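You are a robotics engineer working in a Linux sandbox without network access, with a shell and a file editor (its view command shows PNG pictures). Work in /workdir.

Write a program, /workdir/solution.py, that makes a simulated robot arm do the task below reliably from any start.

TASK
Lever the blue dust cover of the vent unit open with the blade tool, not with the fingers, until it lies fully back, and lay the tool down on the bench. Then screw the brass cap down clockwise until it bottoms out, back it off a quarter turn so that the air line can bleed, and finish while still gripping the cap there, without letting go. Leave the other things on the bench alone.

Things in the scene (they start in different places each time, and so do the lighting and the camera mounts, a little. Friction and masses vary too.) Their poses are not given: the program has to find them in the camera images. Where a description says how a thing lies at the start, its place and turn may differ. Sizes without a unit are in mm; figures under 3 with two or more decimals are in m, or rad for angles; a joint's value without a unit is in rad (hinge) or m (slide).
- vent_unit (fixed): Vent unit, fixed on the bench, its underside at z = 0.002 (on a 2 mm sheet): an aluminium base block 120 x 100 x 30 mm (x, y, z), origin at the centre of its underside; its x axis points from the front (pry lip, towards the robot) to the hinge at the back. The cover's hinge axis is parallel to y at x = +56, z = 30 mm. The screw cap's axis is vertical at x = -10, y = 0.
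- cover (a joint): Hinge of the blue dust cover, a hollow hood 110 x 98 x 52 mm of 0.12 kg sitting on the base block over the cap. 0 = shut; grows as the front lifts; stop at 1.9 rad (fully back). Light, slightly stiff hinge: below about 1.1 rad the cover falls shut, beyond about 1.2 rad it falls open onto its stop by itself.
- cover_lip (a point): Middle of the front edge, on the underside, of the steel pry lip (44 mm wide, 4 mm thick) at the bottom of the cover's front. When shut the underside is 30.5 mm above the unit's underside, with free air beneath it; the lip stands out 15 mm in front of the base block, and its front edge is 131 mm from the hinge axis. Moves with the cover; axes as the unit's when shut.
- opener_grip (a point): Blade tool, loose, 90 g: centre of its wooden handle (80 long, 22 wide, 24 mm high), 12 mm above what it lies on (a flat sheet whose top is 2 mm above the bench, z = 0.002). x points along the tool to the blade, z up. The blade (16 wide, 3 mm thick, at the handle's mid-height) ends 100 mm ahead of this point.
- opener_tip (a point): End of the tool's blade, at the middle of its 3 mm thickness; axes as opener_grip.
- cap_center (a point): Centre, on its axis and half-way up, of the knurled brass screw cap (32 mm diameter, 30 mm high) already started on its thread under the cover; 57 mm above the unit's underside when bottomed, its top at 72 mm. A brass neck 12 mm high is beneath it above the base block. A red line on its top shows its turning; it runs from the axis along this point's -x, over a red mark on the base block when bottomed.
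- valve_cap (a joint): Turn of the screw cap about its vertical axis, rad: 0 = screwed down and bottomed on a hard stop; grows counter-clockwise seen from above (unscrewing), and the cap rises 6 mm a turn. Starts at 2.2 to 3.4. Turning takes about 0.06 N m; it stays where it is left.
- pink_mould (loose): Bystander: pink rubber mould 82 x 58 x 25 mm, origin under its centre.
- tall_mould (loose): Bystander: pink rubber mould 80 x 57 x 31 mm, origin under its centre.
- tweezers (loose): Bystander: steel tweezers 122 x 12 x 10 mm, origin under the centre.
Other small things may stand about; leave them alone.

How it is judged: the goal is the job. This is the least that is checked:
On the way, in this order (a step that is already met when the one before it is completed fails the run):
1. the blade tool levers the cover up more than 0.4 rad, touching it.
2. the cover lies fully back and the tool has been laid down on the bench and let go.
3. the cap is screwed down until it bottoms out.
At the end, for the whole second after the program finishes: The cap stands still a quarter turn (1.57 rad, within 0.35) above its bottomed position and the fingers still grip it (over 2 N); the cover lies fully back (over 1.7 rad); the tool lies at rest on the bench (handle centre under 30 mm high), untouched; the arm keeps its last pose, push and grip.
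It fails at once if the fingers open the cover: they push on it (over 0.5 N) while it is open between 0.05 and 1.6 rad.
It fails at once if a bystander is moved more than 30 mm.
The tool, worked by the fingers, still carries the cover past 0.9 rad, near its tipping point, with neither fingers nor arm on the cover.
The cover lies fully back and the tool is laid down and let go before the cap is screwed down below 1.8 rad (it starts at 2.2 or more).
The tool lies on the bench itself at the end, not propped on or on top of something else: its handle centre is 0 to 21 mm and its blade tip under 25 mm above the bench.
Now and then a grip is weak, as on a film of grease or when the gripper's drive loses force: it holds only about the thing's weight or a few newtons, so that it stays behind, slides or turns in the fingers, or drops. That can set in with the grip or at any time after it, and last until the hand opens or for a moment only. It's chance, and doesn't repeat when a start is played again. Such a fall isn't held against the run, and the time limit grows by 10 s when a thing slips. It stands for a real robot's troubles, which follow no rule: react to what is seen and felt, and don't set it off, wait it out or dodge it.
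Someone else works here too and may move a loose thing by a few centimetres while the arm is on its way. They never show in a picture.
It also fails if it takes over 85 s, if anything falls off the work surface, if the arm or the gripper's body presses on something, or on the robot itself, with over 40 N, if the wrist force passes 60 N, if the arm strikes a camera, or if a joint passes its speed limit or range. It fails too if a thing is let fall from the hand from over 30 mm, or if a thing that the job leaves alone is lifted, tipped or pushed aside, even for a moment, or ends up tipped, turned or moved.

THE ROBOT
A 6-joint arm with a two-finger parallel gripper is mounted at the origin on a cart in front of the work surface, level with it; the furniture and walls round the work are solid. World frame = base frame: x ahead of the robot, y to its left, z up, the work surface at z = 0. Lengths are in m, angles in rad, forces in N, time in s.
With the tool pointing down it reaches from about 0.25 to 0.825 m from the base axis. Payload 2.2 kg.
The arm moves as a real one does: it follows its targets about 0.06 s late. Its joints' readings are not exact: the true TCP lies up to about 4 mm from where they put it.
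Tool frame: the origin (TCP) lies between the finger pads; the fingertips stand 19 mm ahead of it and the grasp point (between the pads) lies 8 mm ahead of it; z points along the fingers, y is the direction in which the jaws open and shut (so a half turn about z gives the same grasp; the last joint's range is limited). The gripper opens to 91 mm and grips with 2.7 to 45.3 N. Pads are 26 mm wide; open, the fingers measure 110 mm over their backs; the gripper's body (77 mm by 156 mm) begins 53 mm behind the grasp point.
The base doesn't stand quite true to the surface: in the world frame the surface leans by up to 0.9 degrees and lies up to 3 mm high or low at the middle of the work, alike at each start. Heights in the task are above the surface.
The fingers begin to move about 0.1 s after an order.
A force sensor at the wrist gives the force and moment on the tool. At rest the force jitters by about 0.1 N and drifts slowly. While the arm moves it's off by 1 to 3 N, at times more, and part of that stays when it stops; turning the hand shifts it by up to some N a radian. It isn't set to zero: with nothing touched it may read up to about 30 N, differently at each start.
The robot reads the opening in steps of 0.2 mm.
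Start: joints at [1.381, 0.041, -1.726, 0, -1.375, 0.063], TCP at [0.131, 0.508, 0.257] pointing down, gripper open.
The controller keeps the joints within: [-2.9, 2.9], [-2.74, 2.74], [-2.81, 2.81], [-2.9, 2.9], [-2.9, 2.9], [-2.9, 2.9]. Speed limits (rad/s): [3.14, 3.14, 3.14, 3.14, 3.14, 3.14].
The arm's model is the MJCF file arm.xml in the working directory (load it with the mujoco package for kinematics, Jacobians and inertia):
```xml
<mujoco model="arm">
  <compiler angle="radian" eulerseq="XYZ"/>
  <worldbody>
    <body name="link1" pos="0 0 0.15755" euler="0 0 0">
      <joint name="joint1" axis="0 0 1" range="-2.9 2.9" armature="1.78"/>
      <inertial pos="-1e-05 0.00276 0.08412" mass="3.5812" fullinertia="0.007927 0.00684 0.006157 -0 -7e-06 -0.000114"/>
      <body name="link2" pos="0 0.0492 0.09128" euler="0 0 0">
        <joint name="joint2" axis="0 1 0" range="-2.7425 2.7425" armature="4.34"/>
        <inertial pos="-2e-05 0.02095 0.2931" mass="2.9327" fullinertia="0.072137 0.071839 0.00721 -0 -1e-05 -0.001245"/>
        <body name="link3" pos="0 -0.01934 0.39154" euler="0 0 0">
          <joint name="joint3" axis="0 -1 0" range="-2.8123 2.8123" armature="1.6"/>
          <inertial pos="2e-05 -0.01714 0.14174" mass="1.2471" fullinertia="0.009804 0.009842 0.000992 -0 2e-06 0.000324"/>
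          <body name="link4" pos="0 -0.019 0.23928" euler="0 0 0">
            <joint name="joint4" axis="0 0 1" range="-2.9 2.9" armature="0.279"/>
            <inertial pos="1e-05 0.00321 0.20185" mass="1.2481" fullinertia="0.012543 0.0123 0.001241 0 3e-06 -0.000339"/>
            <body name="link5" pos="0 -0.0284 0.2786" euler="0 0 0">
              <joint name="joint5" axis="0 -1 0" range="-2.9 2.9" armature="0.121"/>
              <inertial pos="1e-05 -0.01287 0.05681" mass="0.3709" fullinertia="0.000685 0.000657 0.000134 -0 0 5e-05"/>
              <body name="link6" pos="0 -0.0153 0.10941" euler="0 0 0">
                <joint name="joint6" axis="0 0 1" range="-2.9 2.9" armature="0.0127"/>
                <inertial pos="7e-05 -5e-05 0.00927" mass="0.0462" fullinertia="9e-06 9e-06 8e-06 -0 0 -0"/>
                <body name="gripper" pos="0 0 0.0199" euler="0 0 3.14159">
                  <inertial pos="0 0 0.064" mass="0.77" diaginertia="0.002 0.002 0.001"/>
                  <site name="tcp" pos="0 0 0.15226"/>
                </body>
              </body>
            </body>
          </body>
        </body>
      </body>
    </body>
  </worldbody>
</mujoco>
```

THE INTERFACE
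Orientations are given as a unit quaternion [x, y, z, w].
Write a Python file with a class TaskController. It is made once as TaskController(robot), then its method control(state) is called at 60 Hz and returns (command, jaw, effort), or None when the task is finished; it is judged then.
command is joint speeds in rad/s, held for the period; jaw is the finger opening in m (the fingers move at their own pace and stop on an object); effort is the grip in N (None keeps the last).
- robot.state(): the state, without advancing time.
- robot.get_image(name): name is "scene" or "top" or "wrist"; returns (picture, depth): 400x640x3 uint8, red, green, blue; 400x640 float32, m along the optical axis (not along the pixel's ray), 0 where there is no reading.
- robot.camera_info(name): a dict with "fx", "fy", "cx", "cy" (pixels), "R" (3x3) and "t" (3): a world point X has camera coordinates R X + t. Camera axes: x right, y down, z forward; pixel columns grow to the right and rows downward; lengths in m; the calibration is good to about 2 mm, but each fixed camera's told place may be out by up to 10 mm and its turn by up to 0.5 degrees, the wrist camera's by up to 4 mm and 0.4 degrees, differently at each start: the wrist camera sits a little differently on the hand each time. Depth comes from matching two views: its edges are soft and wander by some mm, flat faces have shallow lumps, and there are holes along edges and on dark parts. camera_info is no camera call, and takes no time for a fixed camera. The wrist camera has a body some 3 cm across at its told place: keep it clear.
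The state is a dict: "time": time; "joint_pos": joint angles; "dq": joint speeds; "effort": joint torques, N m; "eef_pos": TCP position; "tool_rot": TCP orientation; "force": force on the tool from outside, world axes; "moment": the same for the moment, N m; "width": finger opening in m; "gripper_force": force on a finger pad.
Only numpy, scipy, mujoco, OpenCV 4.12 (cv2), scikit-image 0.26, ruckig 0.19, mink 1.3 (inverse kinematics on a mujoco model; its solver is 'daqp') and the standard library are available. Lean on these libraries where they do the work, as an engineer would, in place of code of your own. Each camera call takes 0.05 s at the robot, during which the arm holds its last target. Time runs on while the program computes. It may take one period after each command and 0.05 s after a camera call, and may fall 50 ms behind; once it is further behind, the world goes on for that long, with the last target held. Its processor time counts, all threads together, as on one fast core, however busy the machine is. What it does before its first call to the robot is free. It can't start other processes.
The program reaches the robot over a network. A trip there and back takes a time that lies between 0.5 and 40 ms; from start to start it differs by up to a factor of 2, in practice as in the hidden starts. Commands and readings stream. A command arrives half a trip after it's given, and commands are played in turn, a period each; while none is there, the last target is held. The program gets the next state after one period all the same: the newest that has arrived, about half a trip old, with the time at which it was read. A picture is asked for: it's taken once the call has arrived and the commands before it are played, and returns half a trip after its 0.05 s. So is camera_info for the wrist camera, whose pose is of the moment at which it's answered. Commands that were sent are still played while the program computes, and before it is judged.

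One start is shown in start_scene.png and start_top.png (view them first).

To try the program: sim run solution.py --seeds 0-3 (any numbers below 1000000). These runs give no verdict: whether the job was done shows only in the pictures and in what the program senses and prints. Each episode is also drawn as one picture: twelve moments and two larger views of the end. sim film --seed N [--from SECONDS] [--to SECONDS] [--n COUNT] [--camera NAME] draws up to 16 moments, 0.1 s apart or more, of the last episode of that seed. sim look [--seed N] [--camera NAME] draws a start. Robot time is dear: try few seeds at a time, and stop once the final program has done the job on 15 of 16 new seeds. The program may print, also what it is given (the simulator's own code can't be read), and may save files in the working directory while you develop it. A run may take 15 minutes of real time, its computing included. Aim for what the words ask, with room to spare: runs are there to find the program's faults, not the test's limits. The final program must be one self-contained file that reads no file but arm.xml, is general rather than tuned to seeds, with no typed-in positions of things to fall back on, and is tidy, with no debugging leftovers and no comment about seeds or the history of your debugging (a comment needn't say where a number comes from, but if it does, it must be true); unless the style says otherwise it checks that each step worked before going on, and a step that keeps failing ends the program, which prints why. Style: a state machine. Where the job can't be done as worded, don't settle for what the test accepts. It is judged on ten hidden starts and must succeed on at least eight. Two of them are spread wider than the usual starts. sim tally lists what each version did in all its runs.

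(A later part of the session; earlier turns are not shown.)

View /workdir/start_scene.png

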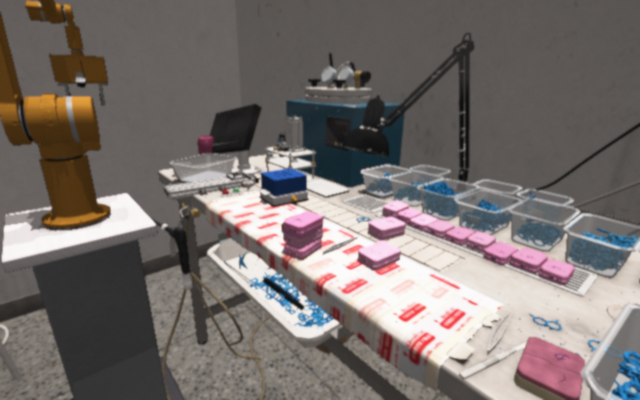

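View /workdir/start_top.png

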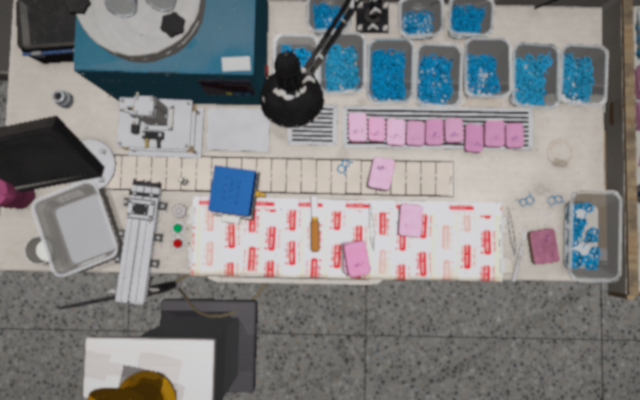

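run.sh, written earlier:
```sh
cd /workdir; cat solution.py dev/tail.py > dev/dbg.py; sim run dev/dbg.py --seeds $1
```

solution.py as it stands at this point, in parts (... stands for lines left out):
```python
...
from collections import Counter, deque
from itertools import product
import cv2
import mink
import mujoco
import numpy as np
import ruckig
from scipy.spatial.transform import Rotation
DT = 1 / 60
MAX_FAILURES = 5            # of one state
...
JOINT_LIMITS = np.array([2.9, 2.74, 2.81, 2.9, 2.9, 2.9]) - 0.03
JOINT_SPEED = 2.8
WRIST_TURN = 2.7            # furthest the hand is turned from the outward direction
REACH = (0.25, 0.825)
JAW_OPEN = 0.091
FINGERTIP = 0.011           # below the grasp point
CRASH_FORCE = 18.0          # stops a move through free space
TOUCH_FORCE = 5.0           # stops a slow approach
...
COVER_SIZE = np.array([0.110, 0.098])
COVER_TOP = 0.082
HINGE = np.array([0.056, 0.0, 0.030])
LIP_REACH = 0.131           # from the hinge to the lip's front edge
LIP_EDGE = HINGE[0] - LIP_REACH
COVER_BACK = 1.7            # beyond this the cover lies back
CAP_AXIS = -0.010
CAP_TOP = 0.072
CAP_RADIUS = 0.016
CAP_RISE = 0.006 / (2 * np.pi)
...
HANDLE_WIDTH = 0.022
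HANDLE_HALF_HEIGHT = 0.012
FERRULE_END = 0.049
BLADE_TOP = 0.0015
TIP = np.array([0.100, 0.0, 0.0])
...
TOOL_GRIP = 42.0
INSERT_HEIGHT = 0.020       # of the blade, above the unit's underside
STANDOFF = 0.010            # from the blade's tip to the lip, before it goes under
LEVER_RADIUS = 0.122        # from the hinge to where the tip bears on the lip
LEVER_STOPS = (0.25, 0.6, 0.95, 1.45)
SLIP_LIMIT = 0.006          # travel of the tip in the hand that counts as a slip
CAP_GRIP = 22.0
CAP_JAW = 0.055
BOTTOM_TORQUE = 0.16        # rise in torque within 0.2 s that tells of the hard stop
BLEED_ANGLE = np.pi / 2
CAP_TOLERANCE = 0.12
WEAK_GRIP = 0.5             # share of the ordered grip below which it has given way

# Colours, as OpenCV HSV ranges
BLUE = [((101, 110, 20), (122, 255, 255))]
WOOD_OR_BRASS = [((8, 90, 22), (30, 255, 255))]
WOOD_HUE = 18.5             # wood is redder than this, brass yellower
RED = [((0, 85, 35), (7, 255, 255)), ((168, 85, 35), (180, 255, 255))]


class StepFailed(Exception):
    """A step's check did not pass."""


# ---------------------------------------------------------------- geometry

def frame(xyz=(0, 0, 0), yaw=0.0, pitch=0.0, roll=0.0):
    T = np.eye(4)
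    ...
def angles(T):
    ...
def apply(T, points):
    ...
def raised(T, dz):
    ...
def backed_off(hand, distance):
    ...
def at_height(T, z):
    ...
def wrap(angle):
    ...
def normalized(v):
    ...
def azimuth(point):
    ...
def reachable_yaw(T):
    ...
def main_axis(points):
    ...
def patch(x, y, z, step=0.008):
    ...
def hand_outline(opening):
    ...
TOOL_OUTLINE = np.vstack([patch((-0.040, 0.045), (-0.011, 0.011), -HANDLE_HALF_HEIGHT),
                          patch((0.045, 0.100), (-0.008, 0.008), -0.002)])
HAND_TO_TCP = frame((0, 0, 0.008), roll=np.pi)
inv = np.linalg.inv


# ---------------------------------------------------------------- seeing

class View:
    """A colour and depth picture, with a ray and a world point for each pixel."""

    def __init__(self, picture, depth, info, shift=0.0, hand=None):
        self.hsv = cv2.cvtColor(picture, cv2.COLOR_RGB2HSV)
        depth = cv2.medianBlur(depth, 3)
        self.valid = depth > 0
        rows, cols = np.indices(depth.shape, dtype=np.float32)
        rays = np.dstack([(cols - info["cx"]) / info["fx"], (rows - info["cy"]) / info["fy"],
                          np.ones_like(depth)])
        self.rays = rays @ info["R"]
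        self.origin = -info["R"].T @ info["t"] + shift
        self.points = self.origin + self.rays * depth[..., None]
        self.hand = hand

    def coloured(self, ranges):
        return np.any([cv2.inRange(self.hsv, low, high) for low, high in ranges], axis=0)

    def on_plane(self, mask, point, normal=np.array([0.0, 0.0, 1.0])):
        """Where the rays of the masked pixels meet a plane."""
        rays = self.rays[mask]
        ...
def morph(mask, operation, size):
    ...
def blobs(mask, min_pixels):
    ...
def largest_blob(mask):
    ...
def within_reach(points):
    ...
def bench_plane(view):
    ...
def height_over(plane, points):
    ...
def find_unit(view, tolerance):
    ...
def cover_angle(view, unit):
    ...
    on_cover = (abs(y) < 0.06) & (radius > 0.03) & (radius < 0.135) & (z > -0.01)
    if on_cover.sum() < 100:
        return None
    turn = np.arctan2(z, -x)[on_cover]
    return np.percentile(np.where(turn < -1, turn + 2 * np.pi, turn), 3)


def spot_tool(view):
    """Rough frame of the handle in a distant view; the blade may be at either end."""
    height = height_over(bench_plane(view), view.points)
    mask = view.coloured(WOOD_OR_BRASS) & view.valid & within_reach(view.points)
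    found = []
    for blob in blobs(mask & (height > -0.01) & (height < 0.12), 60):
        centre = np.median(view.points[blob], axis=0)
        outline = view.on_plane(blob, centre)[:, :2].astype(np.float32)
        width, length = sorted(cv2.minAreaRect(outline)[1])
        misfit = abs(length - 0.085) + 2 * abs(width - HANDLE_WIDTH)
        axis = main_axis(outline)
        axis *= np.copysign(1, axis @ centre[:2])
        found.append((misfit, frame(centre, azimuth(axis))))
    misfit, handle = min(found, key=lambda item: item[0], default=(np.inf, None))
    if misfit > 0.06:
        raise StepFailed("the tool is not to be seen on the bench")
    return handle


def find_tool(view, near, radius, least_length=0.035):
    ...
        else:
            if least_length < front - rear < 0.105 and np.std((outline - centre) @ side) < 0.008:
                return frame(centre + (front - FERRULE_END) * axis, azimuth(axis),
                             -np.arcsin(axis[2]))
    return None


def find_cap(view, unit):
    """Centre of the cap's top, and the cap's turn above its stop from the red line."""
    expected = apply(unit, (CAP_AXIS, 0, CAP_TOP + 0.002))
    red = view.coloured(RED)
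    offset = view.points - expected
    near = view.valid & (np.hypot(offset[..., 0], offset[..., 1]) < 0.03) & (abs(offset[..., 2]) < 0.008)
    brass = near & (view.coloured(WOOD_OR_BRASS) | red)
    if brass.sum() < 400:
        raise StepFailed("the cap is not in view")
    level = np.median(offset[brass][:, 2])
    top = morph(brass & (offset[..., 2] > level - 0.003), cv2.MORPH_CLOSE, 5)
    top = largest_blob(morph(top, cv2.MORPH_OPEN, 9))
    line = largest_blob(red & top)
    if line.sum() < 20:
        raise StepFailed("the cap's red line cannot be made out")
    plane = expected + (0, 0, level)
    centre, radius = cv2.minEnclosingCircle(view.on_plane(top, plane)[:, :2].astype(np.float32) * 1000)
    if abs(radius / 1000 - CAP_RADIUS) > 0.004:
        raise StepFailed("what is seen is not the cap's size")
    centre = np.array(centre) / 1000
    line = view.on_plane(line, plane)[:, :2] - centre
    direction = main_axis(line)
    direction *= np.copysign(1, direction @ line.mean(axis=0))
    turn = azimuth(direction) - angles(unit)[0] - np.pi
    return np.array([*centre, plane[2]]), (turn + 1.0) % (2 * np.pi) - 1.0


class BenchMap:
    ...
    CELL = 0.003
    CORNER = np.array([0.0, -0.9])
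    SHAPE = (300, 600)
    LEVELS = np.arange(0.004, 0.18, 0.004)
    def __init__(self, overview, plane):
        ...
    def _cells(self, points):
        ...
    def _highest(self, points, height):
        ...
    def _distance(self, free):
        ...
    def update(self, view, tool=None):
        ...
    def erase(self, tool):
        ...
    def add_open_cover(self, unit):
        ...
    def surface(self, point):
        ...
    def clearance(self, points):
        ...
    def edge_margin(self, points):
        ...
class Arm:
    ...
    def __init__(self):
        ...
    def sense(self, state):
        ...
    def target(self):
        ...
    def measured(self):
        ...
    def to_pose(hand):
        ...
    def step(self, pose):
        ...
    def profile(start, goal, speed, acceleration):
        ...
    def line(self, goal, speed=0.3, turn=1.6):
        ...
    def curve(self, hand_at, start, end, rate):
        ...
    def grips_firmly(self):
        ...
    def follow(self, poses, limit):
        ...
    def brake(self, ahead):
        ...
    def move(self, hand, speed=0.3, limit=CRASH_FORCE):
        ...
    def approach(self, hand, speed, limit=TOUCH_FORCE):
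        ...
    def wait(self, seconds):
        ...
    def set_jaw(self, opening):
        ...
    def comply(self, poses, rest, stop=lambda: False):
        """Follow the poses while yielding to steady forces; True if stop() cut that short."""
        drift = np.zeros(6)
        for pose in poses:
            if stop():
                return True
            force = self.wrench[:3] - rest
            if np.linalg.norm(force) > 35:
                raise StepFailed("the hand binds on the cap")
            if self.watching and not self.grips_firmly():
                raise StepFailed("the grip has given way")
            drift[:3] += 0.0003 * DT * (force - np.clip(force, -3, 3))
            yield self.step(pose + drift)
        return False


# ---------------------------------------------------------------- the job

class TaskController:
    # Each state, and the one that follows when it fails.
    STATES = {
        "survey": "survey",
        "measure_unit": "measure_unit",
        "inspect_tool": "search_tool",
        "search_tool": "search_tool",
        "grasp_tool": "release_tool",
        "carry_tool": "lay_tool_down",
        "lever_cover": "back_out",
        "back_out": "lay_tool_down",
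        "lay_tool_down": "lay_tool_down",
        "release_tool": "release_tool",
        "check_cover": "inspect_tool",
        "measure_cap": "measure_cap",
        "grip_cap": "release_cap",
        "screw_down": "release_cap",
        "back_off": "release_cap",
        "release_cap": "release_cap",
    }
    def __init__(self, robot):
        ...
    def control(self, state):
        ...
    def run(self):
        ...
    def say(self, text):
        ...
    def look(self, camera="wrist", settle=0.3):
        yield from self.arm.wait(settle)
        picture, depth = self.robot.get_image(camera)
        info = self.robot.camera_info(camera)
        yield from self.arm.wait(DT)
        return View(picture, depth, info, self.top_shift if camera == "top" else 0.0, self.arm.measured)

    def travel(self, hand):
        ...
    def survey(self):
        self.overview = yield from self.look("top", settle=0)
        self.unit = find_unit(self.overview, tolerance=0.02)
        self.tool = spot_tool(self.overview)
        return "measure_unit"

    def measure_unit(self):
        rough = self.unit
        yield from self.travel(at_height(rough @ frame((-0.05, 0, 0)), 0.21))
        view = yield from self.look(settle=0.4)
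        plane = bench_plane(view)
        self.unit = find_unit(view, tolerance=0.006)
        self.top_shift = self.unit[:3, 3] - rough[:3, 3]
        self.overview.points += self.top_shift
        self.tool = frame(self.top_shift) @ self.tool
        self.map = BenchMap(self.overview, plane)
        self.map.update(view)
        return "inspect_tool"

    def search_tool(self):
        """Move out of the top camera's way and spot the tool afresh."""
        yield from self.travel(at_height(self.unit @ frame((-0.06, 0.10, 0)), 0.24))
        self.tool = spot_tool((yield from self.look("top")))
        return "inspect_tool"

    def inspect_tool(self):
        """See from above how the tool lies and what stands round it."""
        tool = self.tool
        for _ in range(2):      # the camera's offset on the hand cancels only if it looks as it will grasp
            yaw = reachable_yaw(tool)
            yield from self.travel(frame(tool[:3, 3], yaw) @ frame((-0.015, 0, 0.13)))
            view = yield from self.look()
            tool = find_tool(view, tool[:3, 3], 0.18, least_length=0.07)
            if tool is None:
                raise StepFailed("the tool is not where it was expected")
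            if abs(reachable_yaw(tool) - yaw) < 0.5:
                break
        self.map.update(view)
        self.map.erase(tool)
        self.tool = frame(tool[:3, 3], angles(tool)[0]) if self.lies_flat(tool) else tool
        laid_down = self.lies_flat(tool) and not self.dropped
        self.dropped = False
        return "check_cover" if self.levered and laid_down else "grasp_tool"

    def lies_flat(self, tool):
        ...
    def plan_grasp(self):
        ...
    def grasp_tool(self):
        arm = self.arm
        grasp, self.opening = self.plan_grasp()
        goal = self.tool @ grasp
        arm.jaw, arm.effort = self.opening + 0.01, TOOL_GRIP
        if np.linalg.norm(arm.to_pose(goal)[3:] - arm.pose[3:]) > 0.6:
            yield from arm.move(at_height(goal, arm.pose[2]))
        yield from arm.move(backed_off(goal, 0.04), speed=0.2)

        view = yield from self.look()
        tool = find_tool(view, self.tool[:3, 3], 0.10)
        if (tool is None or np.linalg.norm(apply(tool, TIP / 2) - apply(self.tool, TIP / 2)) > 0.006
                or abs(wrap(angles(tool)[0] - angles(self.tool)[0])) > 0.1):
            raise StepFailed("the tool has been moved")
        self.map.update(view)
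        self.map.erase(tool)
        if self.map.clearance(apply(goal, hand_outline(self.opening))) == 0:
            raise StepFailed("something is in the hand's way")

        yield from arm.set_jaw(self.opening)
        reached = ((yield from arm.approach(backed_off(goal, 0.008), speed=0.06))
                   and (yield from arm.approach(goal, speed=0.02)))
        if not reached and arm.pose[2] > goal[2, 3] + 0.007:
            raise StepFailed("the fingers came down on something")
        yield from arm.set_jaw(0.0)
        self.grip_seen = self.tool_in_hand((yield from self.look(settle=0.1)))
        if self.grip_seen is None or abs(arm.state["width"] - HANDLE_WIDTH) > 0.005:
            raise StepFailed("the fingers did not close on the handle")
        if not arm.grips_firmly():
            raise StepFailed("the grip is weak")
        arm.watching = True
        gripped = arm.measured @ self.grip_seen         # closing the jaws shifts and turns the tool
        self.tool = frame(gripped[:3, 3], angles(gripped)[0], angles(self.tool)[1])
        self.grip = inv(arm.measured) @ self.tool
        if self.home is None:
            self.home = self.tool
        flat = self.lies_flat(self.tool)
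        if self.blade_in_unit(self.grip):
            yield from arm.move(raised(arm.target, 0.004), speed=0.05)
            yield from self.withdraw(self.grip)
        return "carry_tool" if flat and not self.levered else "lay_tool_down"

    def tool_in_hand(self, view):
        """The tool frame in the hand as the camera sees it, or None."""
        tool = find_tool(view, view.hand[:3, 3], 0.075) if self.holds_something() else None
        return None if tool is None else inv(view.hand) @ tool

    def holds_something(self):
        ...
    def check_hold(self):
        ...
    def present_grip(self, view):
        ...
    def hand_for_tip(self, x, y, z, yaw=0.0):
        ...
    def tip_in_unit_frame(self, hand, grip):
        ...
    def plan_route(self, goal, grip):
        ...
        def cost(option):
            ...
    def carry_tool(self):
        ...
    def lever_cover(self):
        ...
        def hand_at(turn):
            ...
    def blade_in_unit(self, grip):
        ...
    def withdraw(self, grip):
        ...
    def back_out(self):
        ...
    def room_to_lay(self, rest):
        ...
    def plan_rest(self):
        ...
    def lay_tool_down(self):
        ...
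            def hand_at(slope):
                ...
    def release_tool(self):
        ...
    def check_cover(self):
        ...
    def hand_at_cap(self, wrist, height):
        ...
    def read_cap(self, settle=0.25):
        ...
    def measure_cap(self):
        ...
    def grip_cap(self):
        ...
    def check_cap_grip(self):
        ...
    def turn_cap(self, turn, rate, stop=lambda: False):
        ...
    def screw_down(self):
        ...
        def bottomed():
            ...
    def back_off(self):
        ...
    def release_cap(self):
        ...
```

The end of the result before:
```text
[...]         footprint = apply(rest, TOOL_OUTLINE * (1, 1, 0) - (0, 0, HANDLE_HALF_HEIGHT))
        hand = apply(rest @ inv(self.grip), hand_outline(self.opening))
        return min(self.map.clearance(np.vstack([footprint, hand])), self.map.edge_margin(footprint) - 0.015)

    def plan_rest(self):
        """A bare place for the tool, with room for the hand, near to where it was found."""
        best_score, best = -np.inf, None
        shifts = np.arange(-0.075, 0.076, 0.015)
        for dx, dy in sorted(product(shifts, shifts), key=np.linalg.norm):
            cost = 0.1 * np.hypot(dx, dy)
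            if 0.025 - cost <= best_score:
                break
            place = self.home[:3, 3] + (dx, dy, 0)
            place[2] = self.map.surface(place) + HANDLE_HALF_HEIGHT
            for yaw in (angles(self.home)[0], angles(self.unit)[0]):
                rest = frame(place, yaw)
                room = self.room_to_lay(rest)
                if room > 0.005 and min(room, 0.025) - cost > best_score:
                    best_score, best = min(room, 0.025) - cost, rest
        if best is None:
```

```bash
cd /workdir; cat > dev/brief.sh <<'E'
grep -E "^seed [0-9]+:|peaks|failed|giving|dropped|stands|done|Error|Trace|File" 
E
sim run solution.py --seeds 100-107 | tee data/b1.txt | bash dev/brief.sh; grep picture data/b1.txt | head -1
```

```text
seed 100: ran (40.86 s, 0.28 s of it while the program computed)
  peaks (forces smoothed over 0.04 s; joint_speed as a share of its limit): {'wrist_N': 20.13, 'joint_speed': 0.55}
     39.6 s  the cap stands 1.55 rad above its stop
     39.6 s  done
seed 101: ran (39.22 s, 0.05 s of it while the program computed)
  peaks (forces smoothed over 0.04 s; joint_speed as a share of its limit): {'wrist_N': 21.61, 'joint_speed': 0.53}
     37.9 s  the cap stands 1.55 rad above its stop
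     37.9 s  done
seed 102: ran (40.13 s, 0.05 s of it while the program computed)
  peaks (forces smoothed over 0.04 s; joint_speed as a share of its limit): {'wrist_N': 20.93, 'joint_speed': 0.52}; upsets: ['opener was moved 26 mm at 3.0 s']
     38.8 s  the cap stands 1.55 rad above its stop
     38.8 s  done
seed 103: ran (38.47 s, 0.18 s of it while the program computed)
  peaks (forces smoothed over 0.04 s; joint_speed as a share of its limit): {'wrist_N': 18.44, 'joint_speed': 0.53}; upsets: ['opener was moved 18 mm at 3.0 s']
     37.2 s  the cap stands 1.53 rad above its stop
     37.2 s  done
seed 104: ran (39.38 s, 0.14 s of it while the program computed)
  peaks (forces smoothed over 0.04 s; joint_speed as a share of its limit): {'wrist_N': 17.46, 'joint_speed': 0.52}
     38.1 s  the cap stands 1.55 rad above its stop
     38.1 s  done
seed 105: ran (39.09 s, 0.05 s of it while the program computed)
  peaks (forces smoothed over 0.04 s; joint_speed as a share of its limit): {'wrist_N': 21.52, 'joint_speed': 0.53}; upsets: ['opener was moved 29 mm at 3.2 s']
     37.8 s  the cap stands 1.53 rad above its stop
     37.8 s  done
seed 106: ran (52.69 s, 0.17 s of it while the program computed)
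  peaks (forces smoothed over 0.04 s; joint_speed as a share of its limit): {'wrist_N': 28.9, 'joint_speed': 0.54}
     10.2 s  carry_tool failed: the tool has slipped by 200 mm at its tip
     11.3 s  lay_tool_down failed: the hand met something on its way
     51.4 s  the cap stands 1.54 rad above its stop
     51.4 s  done
seed 107: ran (38.39 s, 0.13 s of it while the program computed)
  peaks (forces smoothed over 0.04 s; joint_speed as a share of its limit): {'wrist_N': 16.73, 'joint_speed': 0.53}
     37.1 s  the cap stands 1.55 rad above its stop
     37.1 s  done
seed 100 drawn, picture: /workdir/pics/film_37_100.png
```

```bash
cd /workdir; awk '/^seed 106: /,/^seed 107: /' data/b1.txt; sim film --seed 106 --from 6.5 --to 14 --n 16 --camera wrist; bash dev/run.sh 106 | head -40
```

```text
seed 106: ran (52.69 s, 0.17 s of it while the program computed)
  peaks (forces smoothed over 0.04 s; joint_speed as a share of its limit): {'wrist_N': 28.9, 'joint_speed': 0.54}
  printed:
      0.0 s  survey
      0.1 s  measure_unit
      2.6 s  inspect_tool
      4.0 s  grasp_tool
      7.6 s  carry_tool
     10.2 s  carry_tool failed: the tool has slipped by 200 mm at its tip
     10.2 s  lay_tool_down
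     11.3 s  lay_tool_down failed: the hand met something on its way
     11.3 s  lay_tool_down
     15.6 s  release_tool
     16.6 s  inspect_tool
     18.3 s  grasp_tool
     21.8 s  carry_tool
     25.3 s  lever_cover
     31.6 s  lay_tool_down
     34.8 s  release_tool
     35.8 s  inspect_tool
     37.5 s  check_cover
     38.8 s  measure_cap
     42.0 s  grip_cap
     44.3 s  screw_down
     48.7 s  back_off
     51.4 s  the cap stands 1.54 rad above its stop
     51.4 s  done
seed 107: ran (38.39 s, 0.13 s of it while the program computed)
picture: /workdir/pics/part_1_106.png
seed 106: ran (66.3 s, 0.41 s of it while the program computed)
  peaks (forces smoothed over 0.04 s; joint_speed as a share of its limit): {'wrist_N': 22.53, 'joint_speed': 0.54}
  printed:
      0.0 s  survey
      0.1 s  measure_unit
      2.6 s  inspect_tool
      4.0 s  grasp_tool
       unit [ 0.507 -0.224 -0.003] -0.2 tool [ 0.4056 -0.3882  0.008 ] [-0.31  0.    0.  ] grasp [0.01  0.    0.004] [-0.  0.  0.] 0.048 room 0.011
       in hand tip [89.9 -4.  -3.7] [-0.027  0.004  0.001] 0.0219 42.0
      7.5 s  carry_tool
       route [([0.415, -0.391, 0.053], 0.111), ([0.325, -0.242, 0.053], 0.021), ([0.336, -0.188, 0.053], 0.021)]
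       in hand tip [89.9 -4.3 -3.6] [-0.028  0.003  0.001] 0.0219 42.0
       in hand tip [-98.6   0.2  -3.1] [ 3.125e+00 -2.000e-03 -2.000e-03] 0.0219 42.0
     10.2 s  carry_tool failed: the tool has slipped by 189 mm at its tip
     10.2 s  lay_tool_down
       in hand tip [-98.4   0.3  -3.1] [ 3.125e+00 -3.000e-03 -1.000e-03] 0.0219 42.0
       route [([0.336, -0.188, 0.053], 0.021), ([0.415, -0.375, 0.051], 0.108)]
     11.3 s  lay_tool_down failed: the hand met something on its way
     11.3 s  lay_tool_down
       in hand tip [91.3 -3.6 -2.7] [-0.019 -0.008  0.002] 0.0219 41.9
       route [([0.35, -0.22, 0.111], 0.038), ([0.415, -0.375, 0.111], 0.108)]
       in hand tip [91.3 -2.9 -2.7] [-0.015 -0.009  0.002] 0.0219 41.9
     15.6 s  release_tool
     16.7 s  inspect_tool
     18.3 s  grasp_tool
       unit [ 0.507 -0.224 -0.003] -0.2 tool [ 0.4082 -0.3751  0.008 ] [-0.17  0.    0.  ] grasp [0.01  0.    0.004] [0. 0. 0.] 0.048 room 0.026
       in hand tip [89.3 -2.3 -3.8] [-0.011  0.004  0.001] 0.0219 42.0
     21.7 s  carry_tool
       route [([0.418, -0.377, 0.073], 0.111), ([0.337, -0.265, 0.073], 0.033), ([0.337, -0.188, 0.073], 0.021)]
       in hand tip [89.2 -3.2 -3.7] [-0.018  0.003  0.002] 0.0219 42.0
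       in hand tip [-98.5   3.1  -3. ] [ 3.088e+00 -4.000e-03 -1.000e-03] 0.0219 42.0
     24.5 s  carry_tool failed: the tool has slipped by 188 mm at its tip
     24.5 s  lay_tool_down
       in hand tip [-98.9   2.   -2.9] [ 3.103e+00 -4.000e-03 -1.000e-03] 0.0219 42.0
       route [([0.337, -0.188, 0.073], 0.021), ([0.416, -0.376, 0.051], 0.108)]
     25.6 s  lay_tool_down failed: the hand met something on its way
     25.6 s  lay_tool_down
       in hand tip [90.3 -3.8 -3.1] [-0.021 -0.005  0.003] 0.0219 41.9
       route [([0.352, -0.225, 0.111], 0.041), ([0.416, -0.376, 0.111], 0.108)]
       in hand tip [90.5 -2.9 -2.9] [-0.014 -0.008  0.002] 0.0219 41.9
```

```bash
cd /workdir; f=$(ls -t data/r*.pkl | head -1); echo $f; cat > dev/t7.py <<'E'
import sys,pickle,glob; sys.path.insert(0,'.')
from solution import *
d=pickle.load(open(sys.argv[1],'rb'))
o=[]
for s in d['shots'][5:9]:
    v=View(*s['img'],s['info'],hand=s['hand']); m=morph(morph(v.coloured(WOOD_OR_BRASS)&v.valid&(np.linalg.norm(v.points-v.hand[:3,3],axis=2)<.075)&(apply(inv(v.hand),v.points)[...,2]<.05),cv2.MORPH_CLOSE,3),cv2.MORPH_OPEN,5)
    h=cv2.applyColorMap(np.clip(v.hsv[...,0].astype(int)*8,0,255).astype(np.uint8),cv2.COLORMAP_JET)*m[...,None]
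    o.append(np.vstack([s['img'][0][...,::-1][:,200:480],h[:,200:480]]))
cv2.imwrite('pics/a.png',np.hstack(o))
E
python dev/t7.py $f
```

View /workdir/pics/a.png

```text
data/r0989.pkl
```

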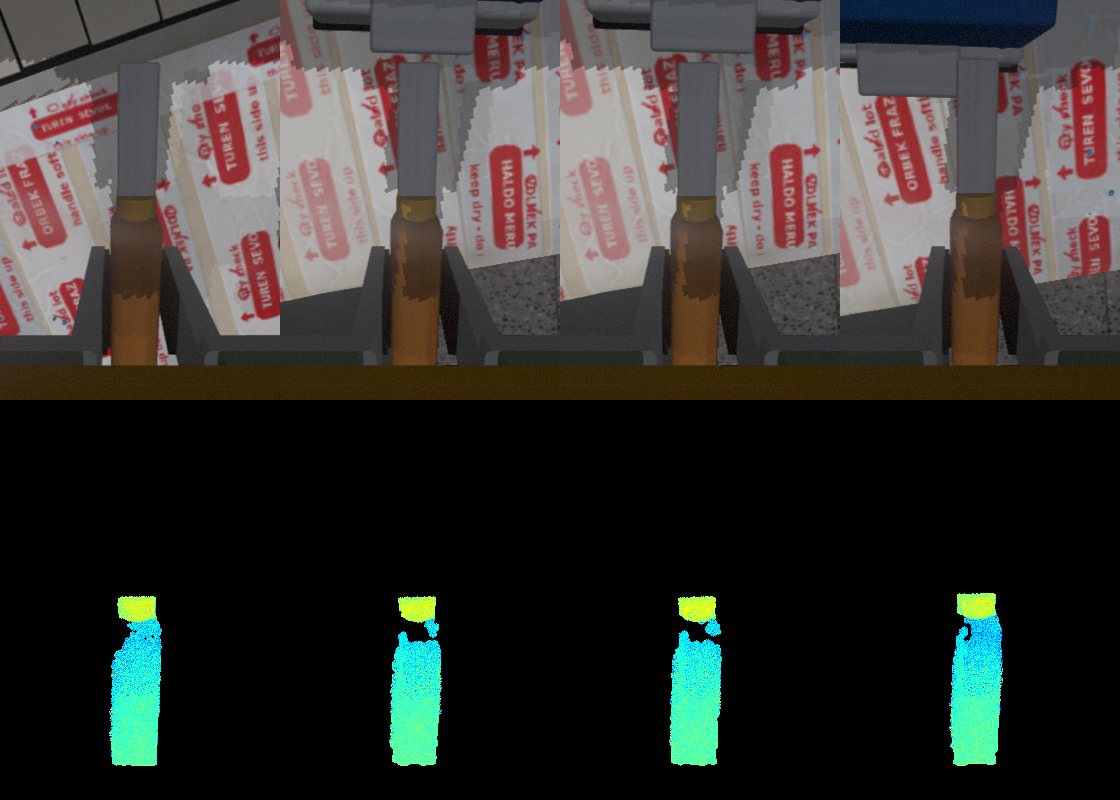

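```bash
cd /workdir; cat > dev/t8.py <<'E'
import sys,pickle,glob; sys.path.insert(0,'.')
from solution import *
d=pickle.load(open('data/r0989.pkl','rb'))
im=d['shots'][6]['img'][0]; b=cv2.blur(im,(5,5)); h=cv2.cvtColor(b,cv2.COLOR_RGB2HSV)
for r in range(150,330,12): print(r,b[r,337],h[r,337])
o=[]
for f in sorted(glob.glob('data/r*.pkl')):
    d=pickle.load(open(f,'rb')); m=np.min([cv2.blur(s['img'][0],(5,5)) for s in d['shots'] if s['cam']=='wrist'],0)
    o.append(cv2.resize(np.clip(m.astype(int)*3,0,255).astype(np.uint8)[...,::-1],(480,300)))
cv2.imwrite('pics/a.png',np.vstack([np.hstack(o[:3]),np.hstack(o[3:6])]))
E
python dev/t8.py
```

View /workdir/pics/a.png

```text
150 [87 87 91] [120  11  91]
162 [87 87 91] [120  11  91]
174 [88 88 92] [120  11  92]
186 [87 87 91] [120  11  91]
198 [73 61 45] [17 98 73]
210 [96 77 46] [ 19 133  96]
222 [86 70 54] [15 95 86]
234 [87 70 60] [11 79 87]
246 [84 65 53] [12 94 84]
258 [76 56 42] [ 12 114  76]
270 [68 48 32] [ 13 135  68]
282 [66 45 29] [ 13 143  66]
294 [66 44 27] [ 13 151  66]
306 [102  65  33] [ 14 173 102]
318 [102  66  33] [ 14 173 102]
```

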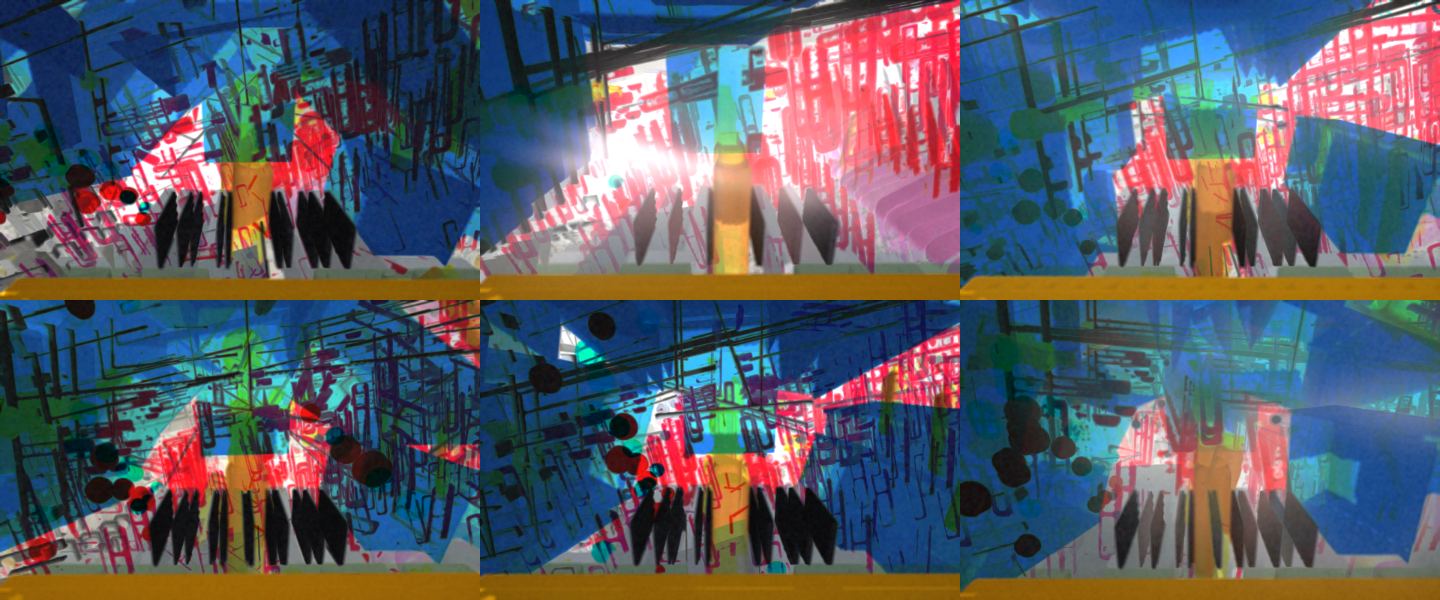

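```bash
cd /workdir; cat > dev/ed6.py <<'E'
s=open('solution.py').read()
def rep(a,b,n=1):
    global s
    assert s.count(a)==n,(s.count(a),a); s=s.replace(a,b)
def between(a,b,new):
    global s
    i=s.index(a); j=s.index(b,i); s=s[:i]+new+s[j:]
between("# Colours, as","class StepFailed",'''# Colours, as OpenCV HSV ranges. Glare lowers saturation but leaves hue and chroma.
MIN_CHROMA = 15
BLUE = [((101, 70, 0), (122, 255, 255))]
RED = [((0, 35, 0), (6, 255, 255)), ((162, 35, 0), (180, 255, 255))]
WARM = [((4, 35, 0), (32, 255, 255))]           # wood and brass even in glare, but also beige
DEEP_WARM = [((8, 100, 0), (30, 255, 255))]     # wood and brass only
WOOD_HUE = 18.5                                 # wood is redder than this, brass yellower


''')
rep("        self.hsv = cv2.cvtColor(picture, cv2.COLOR_RGB2HSV)\n","""        picture = cv2.GaussianBlur(picture, (3, 3), 0)
        self.hsv = cv2.cvtColor(picture, cv2.COLOR_RGB2HSV)
        self.vivid = self.hsv[..., 1] * (self.hsv[..., 2] / 255) >= MIN_CHROMA
""")
rep("return np.any([cv2.inRange(self.hsv, low, high) for low, high in ranges], axis=0)","return self.vivid & np.any([cv2.inRange(self.hsv, low, high) for low, high in ranges], axis=0)")
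between("def spot_tool(view)","def find_cap",'''def wood_and_brass(view, plane):
    """Pixels of a deep warm colour, and paler ones where they stand up from the bench."""
    height = height_over(plane, view.points).astype(np.float32)
    pale = view.coloured(WARM) & view.valid & (height > 0.007)
    crest = cv2.dilate(np.where(pale, height, 0), np.ones((13, 13)))
    return (view.coloured(DEEP_WARM) & view.valid) | (pale & (height > crest - 0.006))


def spot_tool(*views):
    """Rough frame of the handle in distant views; the blade may be at either end."""
    found = []
    for view in views:
        plane = bench_plane(view)
        height = height_over(plane, view.points)
        mask = wood_and_brass(view, plane) & within_reach(view.points) & (height > -0.01) & (height < 0.12)
        for blob in blobs(morph(mask, cv2.MORPH_OPEN, 3), 60):
            centre = np.median(view.points[blob], axis=0)
            outline = view.on_plane(blob, centre)[:, :2].astype(np.float32)
            width, length = sorted(cv2.minAreaRect(outline)[1])
            axis = main_axis(outline)
            axis *= np.copysign(1, axis @ centre[:2])
            found.append((abs(length - 0.087) + 2 * abs(width - HANDLE_WIDTH), frame(centre, azimuth(axis))))
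    misfit, handle = min(found, key=lambda item: item[0], default=(np.inf, None))
    if misfit > 0.055:
        raise StepFailed("the tool is not to be seen on the bench")
    return handle


def find_tool(view, plane, near, radius, least_length=0.035):
    """The tool's frame from a wrist view, or None if there is none about the point given."""
    mask = wood_and_brass(view, plane)
    points = view.points[mask]
    mask[mask] = (np.linalg.norm(points - near, axis=1) < radius) & (apply(inv(view.hand), points)[:, 2] < 0.05)
    for blob in blobs(morph(morph(mask, cv2.MORPH_CLOSE, 3), cv2.MORPH_OPEN, 7), 500):
        if np.median(view.hsv[blob][:, 0]) < WOOD_HUE:
            tool = fit_tool(view, blob, least_length)
            if tool is not None:
                return tool
    return None


def fit_tool(view, blob, least_length):
    """Fit the tool to the pixels of its handle and ferrule; None if they have another shape.

    The outline gives the line of the axis and the ferrule's end, depth along the ridge the slope.
    """
    surface = view.points[morph(blob, cv2.MORPH_ERODE, 7) & view.valid]
    if len(surface) < 150:
        return None
    scene = view.points[::3, ::3][view.valid[::3, ::3]]
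    hue = view.hsv[blob][:, 0]
    axis, centre = main_axis(surface), surface.mean(axis=0)
    centre -= 0.010 * normalized(view.origin - centre)
    for _ in range(3):
        side = normalized(np.cross(view.origin - centre, axis))
        facing = np.cross(axis, side)
        outline = view.on_plane(blob, centre, facing)
        centre, axis = outline.mean(axis=0), main_axis(outline)
        along = (outline - centre) @ axis
        rear, front = np.percentile(along, [0.3, 99.7])

        # The front is the end that the blade stands out from or, if that is hidden, the yellower end.
        s, t, h = ((scene - centre) @ np.column_stack([axis, side, facing])).T
        s = s[(abs(t) < 0.006) & (abs(h - BLADE_TOP) < 0.005)]
        forward = np.sum(abs(s - front - 0.025) < 0.015) - np.sum(abs(s - rear + 0.025) < 0.015)
        if abs(forward) < 20:
            forward = hue[along > front - 0.008].mean() - hue[along < rear + 0.008].mean()
        if forward < 0:
            axis, rear, front = -axis, -front, -rear

        s, t, h = ((surface - centre) @ np.column_stack([axis, side, facing])).T
        ridge = (abs(t) < 0.004) & (s > rear + 0.008) & (s < front - 0.018)
        if ridge.sum() < 30:
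            return None
        slope, offset = np.polyfit(s[ridge], h[ridge], 1)
        centre = centre + (offset - HANDLE_HALF_HEIGHT) * facing
        axis = normalized(axis + slope * facing)
    if not least_length < front - rear < 0.105 or np.std((outline - centre) @ side) > 0.008:
        return None
    return frame(centre + (front - FERRULE_END) * axis, azimuth(axis), -np.arcsin(axis[2]))


''')
rep("view.coloured(WOOD_OR_BRASS) | red","view.coloured(WARM) | red")
rep("        self.tool = spot_tool(self.overview)\n","")
rep("""        self.top_shift = self.unit[:3, 3] - rough[:3, 3]
        self.overview.points += self.top_shift
        self.tool = frame(self.top_shift) @ self.tool
        self.map = BenchMap(self.overview, plane)
        self.map.update(view)
        return "inspect_tool"
""","""        shift = self.unit[:3, 3] - rough[:3, 3]
        self.top_shift = self.top_shift + shift
        self.overview.shift(shift)
        self.map = BenchMap(self.overview, plane)
        self.map.update(view)
        self.tool = spot_tool(self.overview, view)
        return "inspect_tool"
""")
rep("""    def coloured(self""","""    def shift(self, offset):
        self.origin = self.origin + offset
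        self.points += offset

    def coloured(self""")
rep("def __init__(self, picture, depth, info, shift=0.0, hand=None):","def __init__(self, picture, depth, info, hand):")
rep('info["t"] + shift','info["t"]')
rep('''        return View(picture, depth, info, self.top_shift if camera == "top" else 0.0, self.arm.measured)''','''        view = View(picture, depth, info, self.arm.measured)
        if camera == "top":
            view.shift(self.top_shift)
        return view''')
rep('''spot_tool((yield from self.look("top")))''','''spot_tool((yield from self.look("top")), (yield from self.look(settle=0)))''')
rep("find_tool(view, tool[:3, 3]","find_tool(view, self.map.plane, tool[:3, 3]")
rep("find_tool(view, self.tool[:3, 3]","find_tool(view, self.map.plane, self.tool[:3, 3]")
rep("find_tool(view, view.hand[:3, 3]","find_tool(view, self.map.plane, view.hand[:3, 3]")
open('solution.py','w').write(s)
E
python dev/ed6.py
cat > dev/t9.py <<'E'
import sys,pickle,glob,time; sys.path.insert(0,'.')
from solution import *
np.set_printoptions(suppress=True,precision=3,linewidth=200)
d=pickle.load(open('data/r0989.pkl','rb')); m=np.min([cv2.blur(s['img'][0],(5,5)) for s in d['shots'] if s['cam']=='wrist'],0); print('flare',[m[210,c].tolist() for c in range(60,300,30)])
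rng=np.random.default_rng(0); R,C=np.indices((400,640))
def flare(im,u,v,a):
    g=a*(np.exp(-((C-u)/110)**2-((R-v)/35)**2)*.75+.25*np.exp(-((C-u)**2+(R-v)**2)/200**2))
    return np.clip(im*dark+g[...,None]*np.array([.96,.96,1.0]),0,255).astype(np.uint8)
def px(s,p): q=s['info']['R']@p+s['info']['t']; return q[0]/q[2]*s['info']['fx']+s['info']['cx'],q[1]/q[2]*s['info']['fx']+s['info']['cy']
def tr(f,*a):
    try: return f(*a)
    except StepFailed as e: return None
res={}
for f in sorted(glob.glob('data/r*.pkl')):
    d=pickle.load(open(f,'rb')); S=d['shots']; plane=bench_plane(View(*S[1]['img'],S[1]['info'],S[1]['hand'])); tips=[]
    for s in S:
        v=View(*s['img'],s['info'],s['hand']); nm=s['name']; dark=1
        if nm in('survey','measure_unit'):
            u=find_unit(v,.02 if nm=='survey' else .006); T=tr(spot_tool,v)
            jobs=[(nm+' unit',lambda w:apply(find_unit(w,.02 if nm=='survey' else .006),(-.075,0,0)),apply(u,(-.05,0.04,.08)))]
            if T is not None: jobs.append((nm+' spot',lambda w:spot_tool(w)[:3,3],T[:3,3]))
            else: print(f,nm,'no spot')
        elif s['cam']!='wrist': continue
        elif nm in('measure_cap','screw_down','back_off','release_cap'):
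            c=find_cap(v,s['unit']); jobs=[('cap centre',lambda w:find_cap(w,s['unit'])[0],c[0]),('cap turn',lambda w:np.array([find_cap(w,s['unit'])[1]]),c[0])]
        elif nm=='check_cover': jobs=[('cover',lambda w:np.array([cover_angle(w,s['unit'])]),apply(s['unit'],(.07,0,.07)))]
        else:
            r=.22 if nm=='inspect_tool' else .1 if nm=='grasp_tool' else .075
            t=time.process_time();T=find_tool(v,plane,s['hand'][:3,3],r);t=time.process_time()-t
            if T is None: continue
            if nm in('carry_tool','lever_cover'): tips.append((apply(inv(s['hand'])@T,TIP)*1000).round(1).tolist())
            def g(w):
                T=find_tool(w,plane,s['hand'][:3,3],r)
                if T is None: raise StepFailed()
                return apply(T,TIP)
            jobs=[('tool '+nm,g,apply(T,(x,0,0))) for x in (0,.045)]
        for k,fn,p in jobs:
            for a,dark in((60,1),(110,1),(0,.6)):
                x=tr(fn,View(flare(s['img'][0],*px(s,p),a),s['img'][1],s['info'],s['hand']))
                res.setdefault((k,a),[]).append(np.inf if x is None else np.linalg.norm(x-fn(v)))
    print(f,tips,round(t,3))
for k in sorted(res): x=np.array(res[k])*1000; print(k,len(x),'fail',np.isinf(x).sum(),'top errs',np.sort(x[np.isfinite(x)])[-3:].round(1))
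E
python dev/t9.py
```

```text
flare [[20, 29, 46], [37, 41, 51], [57, 56, 60], [104, 103, 108], [143, 111, 114], [145, 89, 92], [163, 84, 87], [159, 69, 72]]
data/r0384.pkl [[89.9, -2.7, 8.7], [89.6, -2.5, 8.1], [89.8, -3.0, 8.5], [89.9, -2.7, 8.1], [89.8, -2.8, 7.9], [89.9, -2.7, 8.6]] 0.024
data/r0989.pkl [[90.0, -1.5, -3.6], [89.8, -1.5, -3.6], [89.4, -1.7, -3.7], [89.4, -1.4, -3.6], [89.5, -1.8, -3.5], [89.3, -1.3, -3.8], [89.5, -1.5, -3.6]] 0.022
data/r2435.pkl [[89.2, -2.5, -4.9], [89.2, -2.6, -4.9], [89.2, -2.4, -5.2], [89.2, -2.4, -4.9], [88.9, -2.4, -5.0]] 0.025
data/r3314.pkl [[89.9, 2.3, -4.3], [89.9, 2.4, -4.0], [89.9, 2.4, -4.2], [89.9, 2.3, -4.2], [90.0, 1.7, -3.9]] 0.023
data/r3992.pkl [[90.2, -0.4, -4.7], [90.3, -0.2, -4.5], [90.2, -0.1, -4.6], [90.2, -0.2, -4.6], [90.2, -0.2, -4.6]] 0.024
data/r6436.pkl [[90.1, -1.3, -3.8], [90.0, -1.4, -4.0], [89.5, -1.3, -3.8], [89.2, -1.1, -4.1], [89.5, -1.3, -4.2], [89.4, -1.5, -4.2], [89.4, -1.8, -4.1]] 0.028
data/r7797.pkl [[90.2, -2.3, -8.1], [90.0, -2.6, -8.9], [82.3, -1.7, -44.0], [90.1, -1.7, -5.3], [90.1, -1.7, -5.4], [90.1, -1.5, -5.1], [90.1, -1.6, -5.3], [90.1, -1.4, -5.3]] 0.026
('cap centre', 0) 34 fail 0 top errs [0.4 0.5 0.5]
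('cap centre', 60) 34 fail 0 top errs [0.4 0.5 0.6]
('cap centre', 110) 34 fail 0 top errs [0.5 0.5 0.6]
('cap turn', 0) 34 fail 0 top errs [7. 8. 8.]
('cap turn', 60) 34 fail 0 top errs [16.8 17.  25.9]
('cap turn', 110) 34 fail 0 top errs [14.7 16.2 26.8]
('cover', 0) 5 fail 0 top errs [1.2 1.5 2.1]
('cover', 60) 5 fail 0 top errs [0.3 0.4 0.7]
('cover', 110) 5 fail 0 top errs [1.  1.5 3.3]
('measure_unit spot', 0) 7 fail 0 top errs [0.1 0.2 0.2]
('measure_unit spot', 60) 7 fail 0 top errs [1.9 1.9 2. ]
('measure_unit spot', 110) 7 fail 0 top errs [2.1 2.2 3.1]
('measure_unit unit', 0) 7 fail 0 top errs [0.4 0.8 1.1]
('measure_unit unit', 60) 7 fail 0 top errs [0.4 0.5 1.1]
('measure_unit unit', 110) 7 fail 0 top errs [0.8 1.1 1.2]
('survey spot', 0) 7 fail 0 top errs [0.1 0.2 2.1]
('survey spot', 60) 7 fail 0 top errs [2.8 2.9 7.8]
('survey spot', 110) 7 fail 0 top errs [6.3 8.4 9.9]
('survey unit', 0) 7 fail 0 top errs [0.2 0.3 0.5]
('survey unit', 60) 7 fail 0 top errs [0.4 1.  1.3]
('survey unit', 110) 7 fail 0 top errs [1.4 1.5 1.6]
('tool back_out', 0) 4 fail 0 top errs [0.3 0.6 0.6]
('tool back_out', 60) 4 fail 0 top errs [0.1 0.6 1.5]
('tool back_out', 110) 4 fail 0 top errs [0.2 0.7 1.1]
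('tool carry_tool', 0) 48 fail 0 top errs [1.8 2.2 2.2]
('tool carry_tool', 60) 48 fail 0 top errs [0.8 0.8 0.9]
('tool carry_tool', 110) 48 fail 0 top errs [1.7 1.7 1.8]
('tool grasp_tool', 0) 52 fail 0 top errs [0.6 2.2 2.2]
('tool grasp_tool', 60) 52 fail 0 top errs [0.9 0.9 1. ]
('tool grasp_tool', 110) 52 fail 0 top errs [1.4 1.9 2. ]
('tool inspect_tool', 0) 40 fail 0 top errs [0.7 0.8 0.8]
('tool inspect_tool', 60) 40 fail 0 top errs [1.  1.3 1.6]
('tool inspect_tool', 110) 40 fail 0 top errs [1.3 1.3 1.7]
('tool lay_tool_down', 0) 48 fail 0 top errs [1.8 3.  3. ]
('tool lay_tool_down', 60) 48 fail 0 top errs [1.1 3.  4. ]
('tool lay_tool_down', 110) 48 fail 0 top errs [2.3 2.3 4.1]
('tool lever_cover', 0) 38 fail 0 top errs [0.5 0.5 0.5]
('tool lever_cover', 60) 38 fail 0 top errs [0.9 0.9 1. ]
('tool lever_cover', 110) 38 fail 0 top errs [1.2 1.3 1.4]
```

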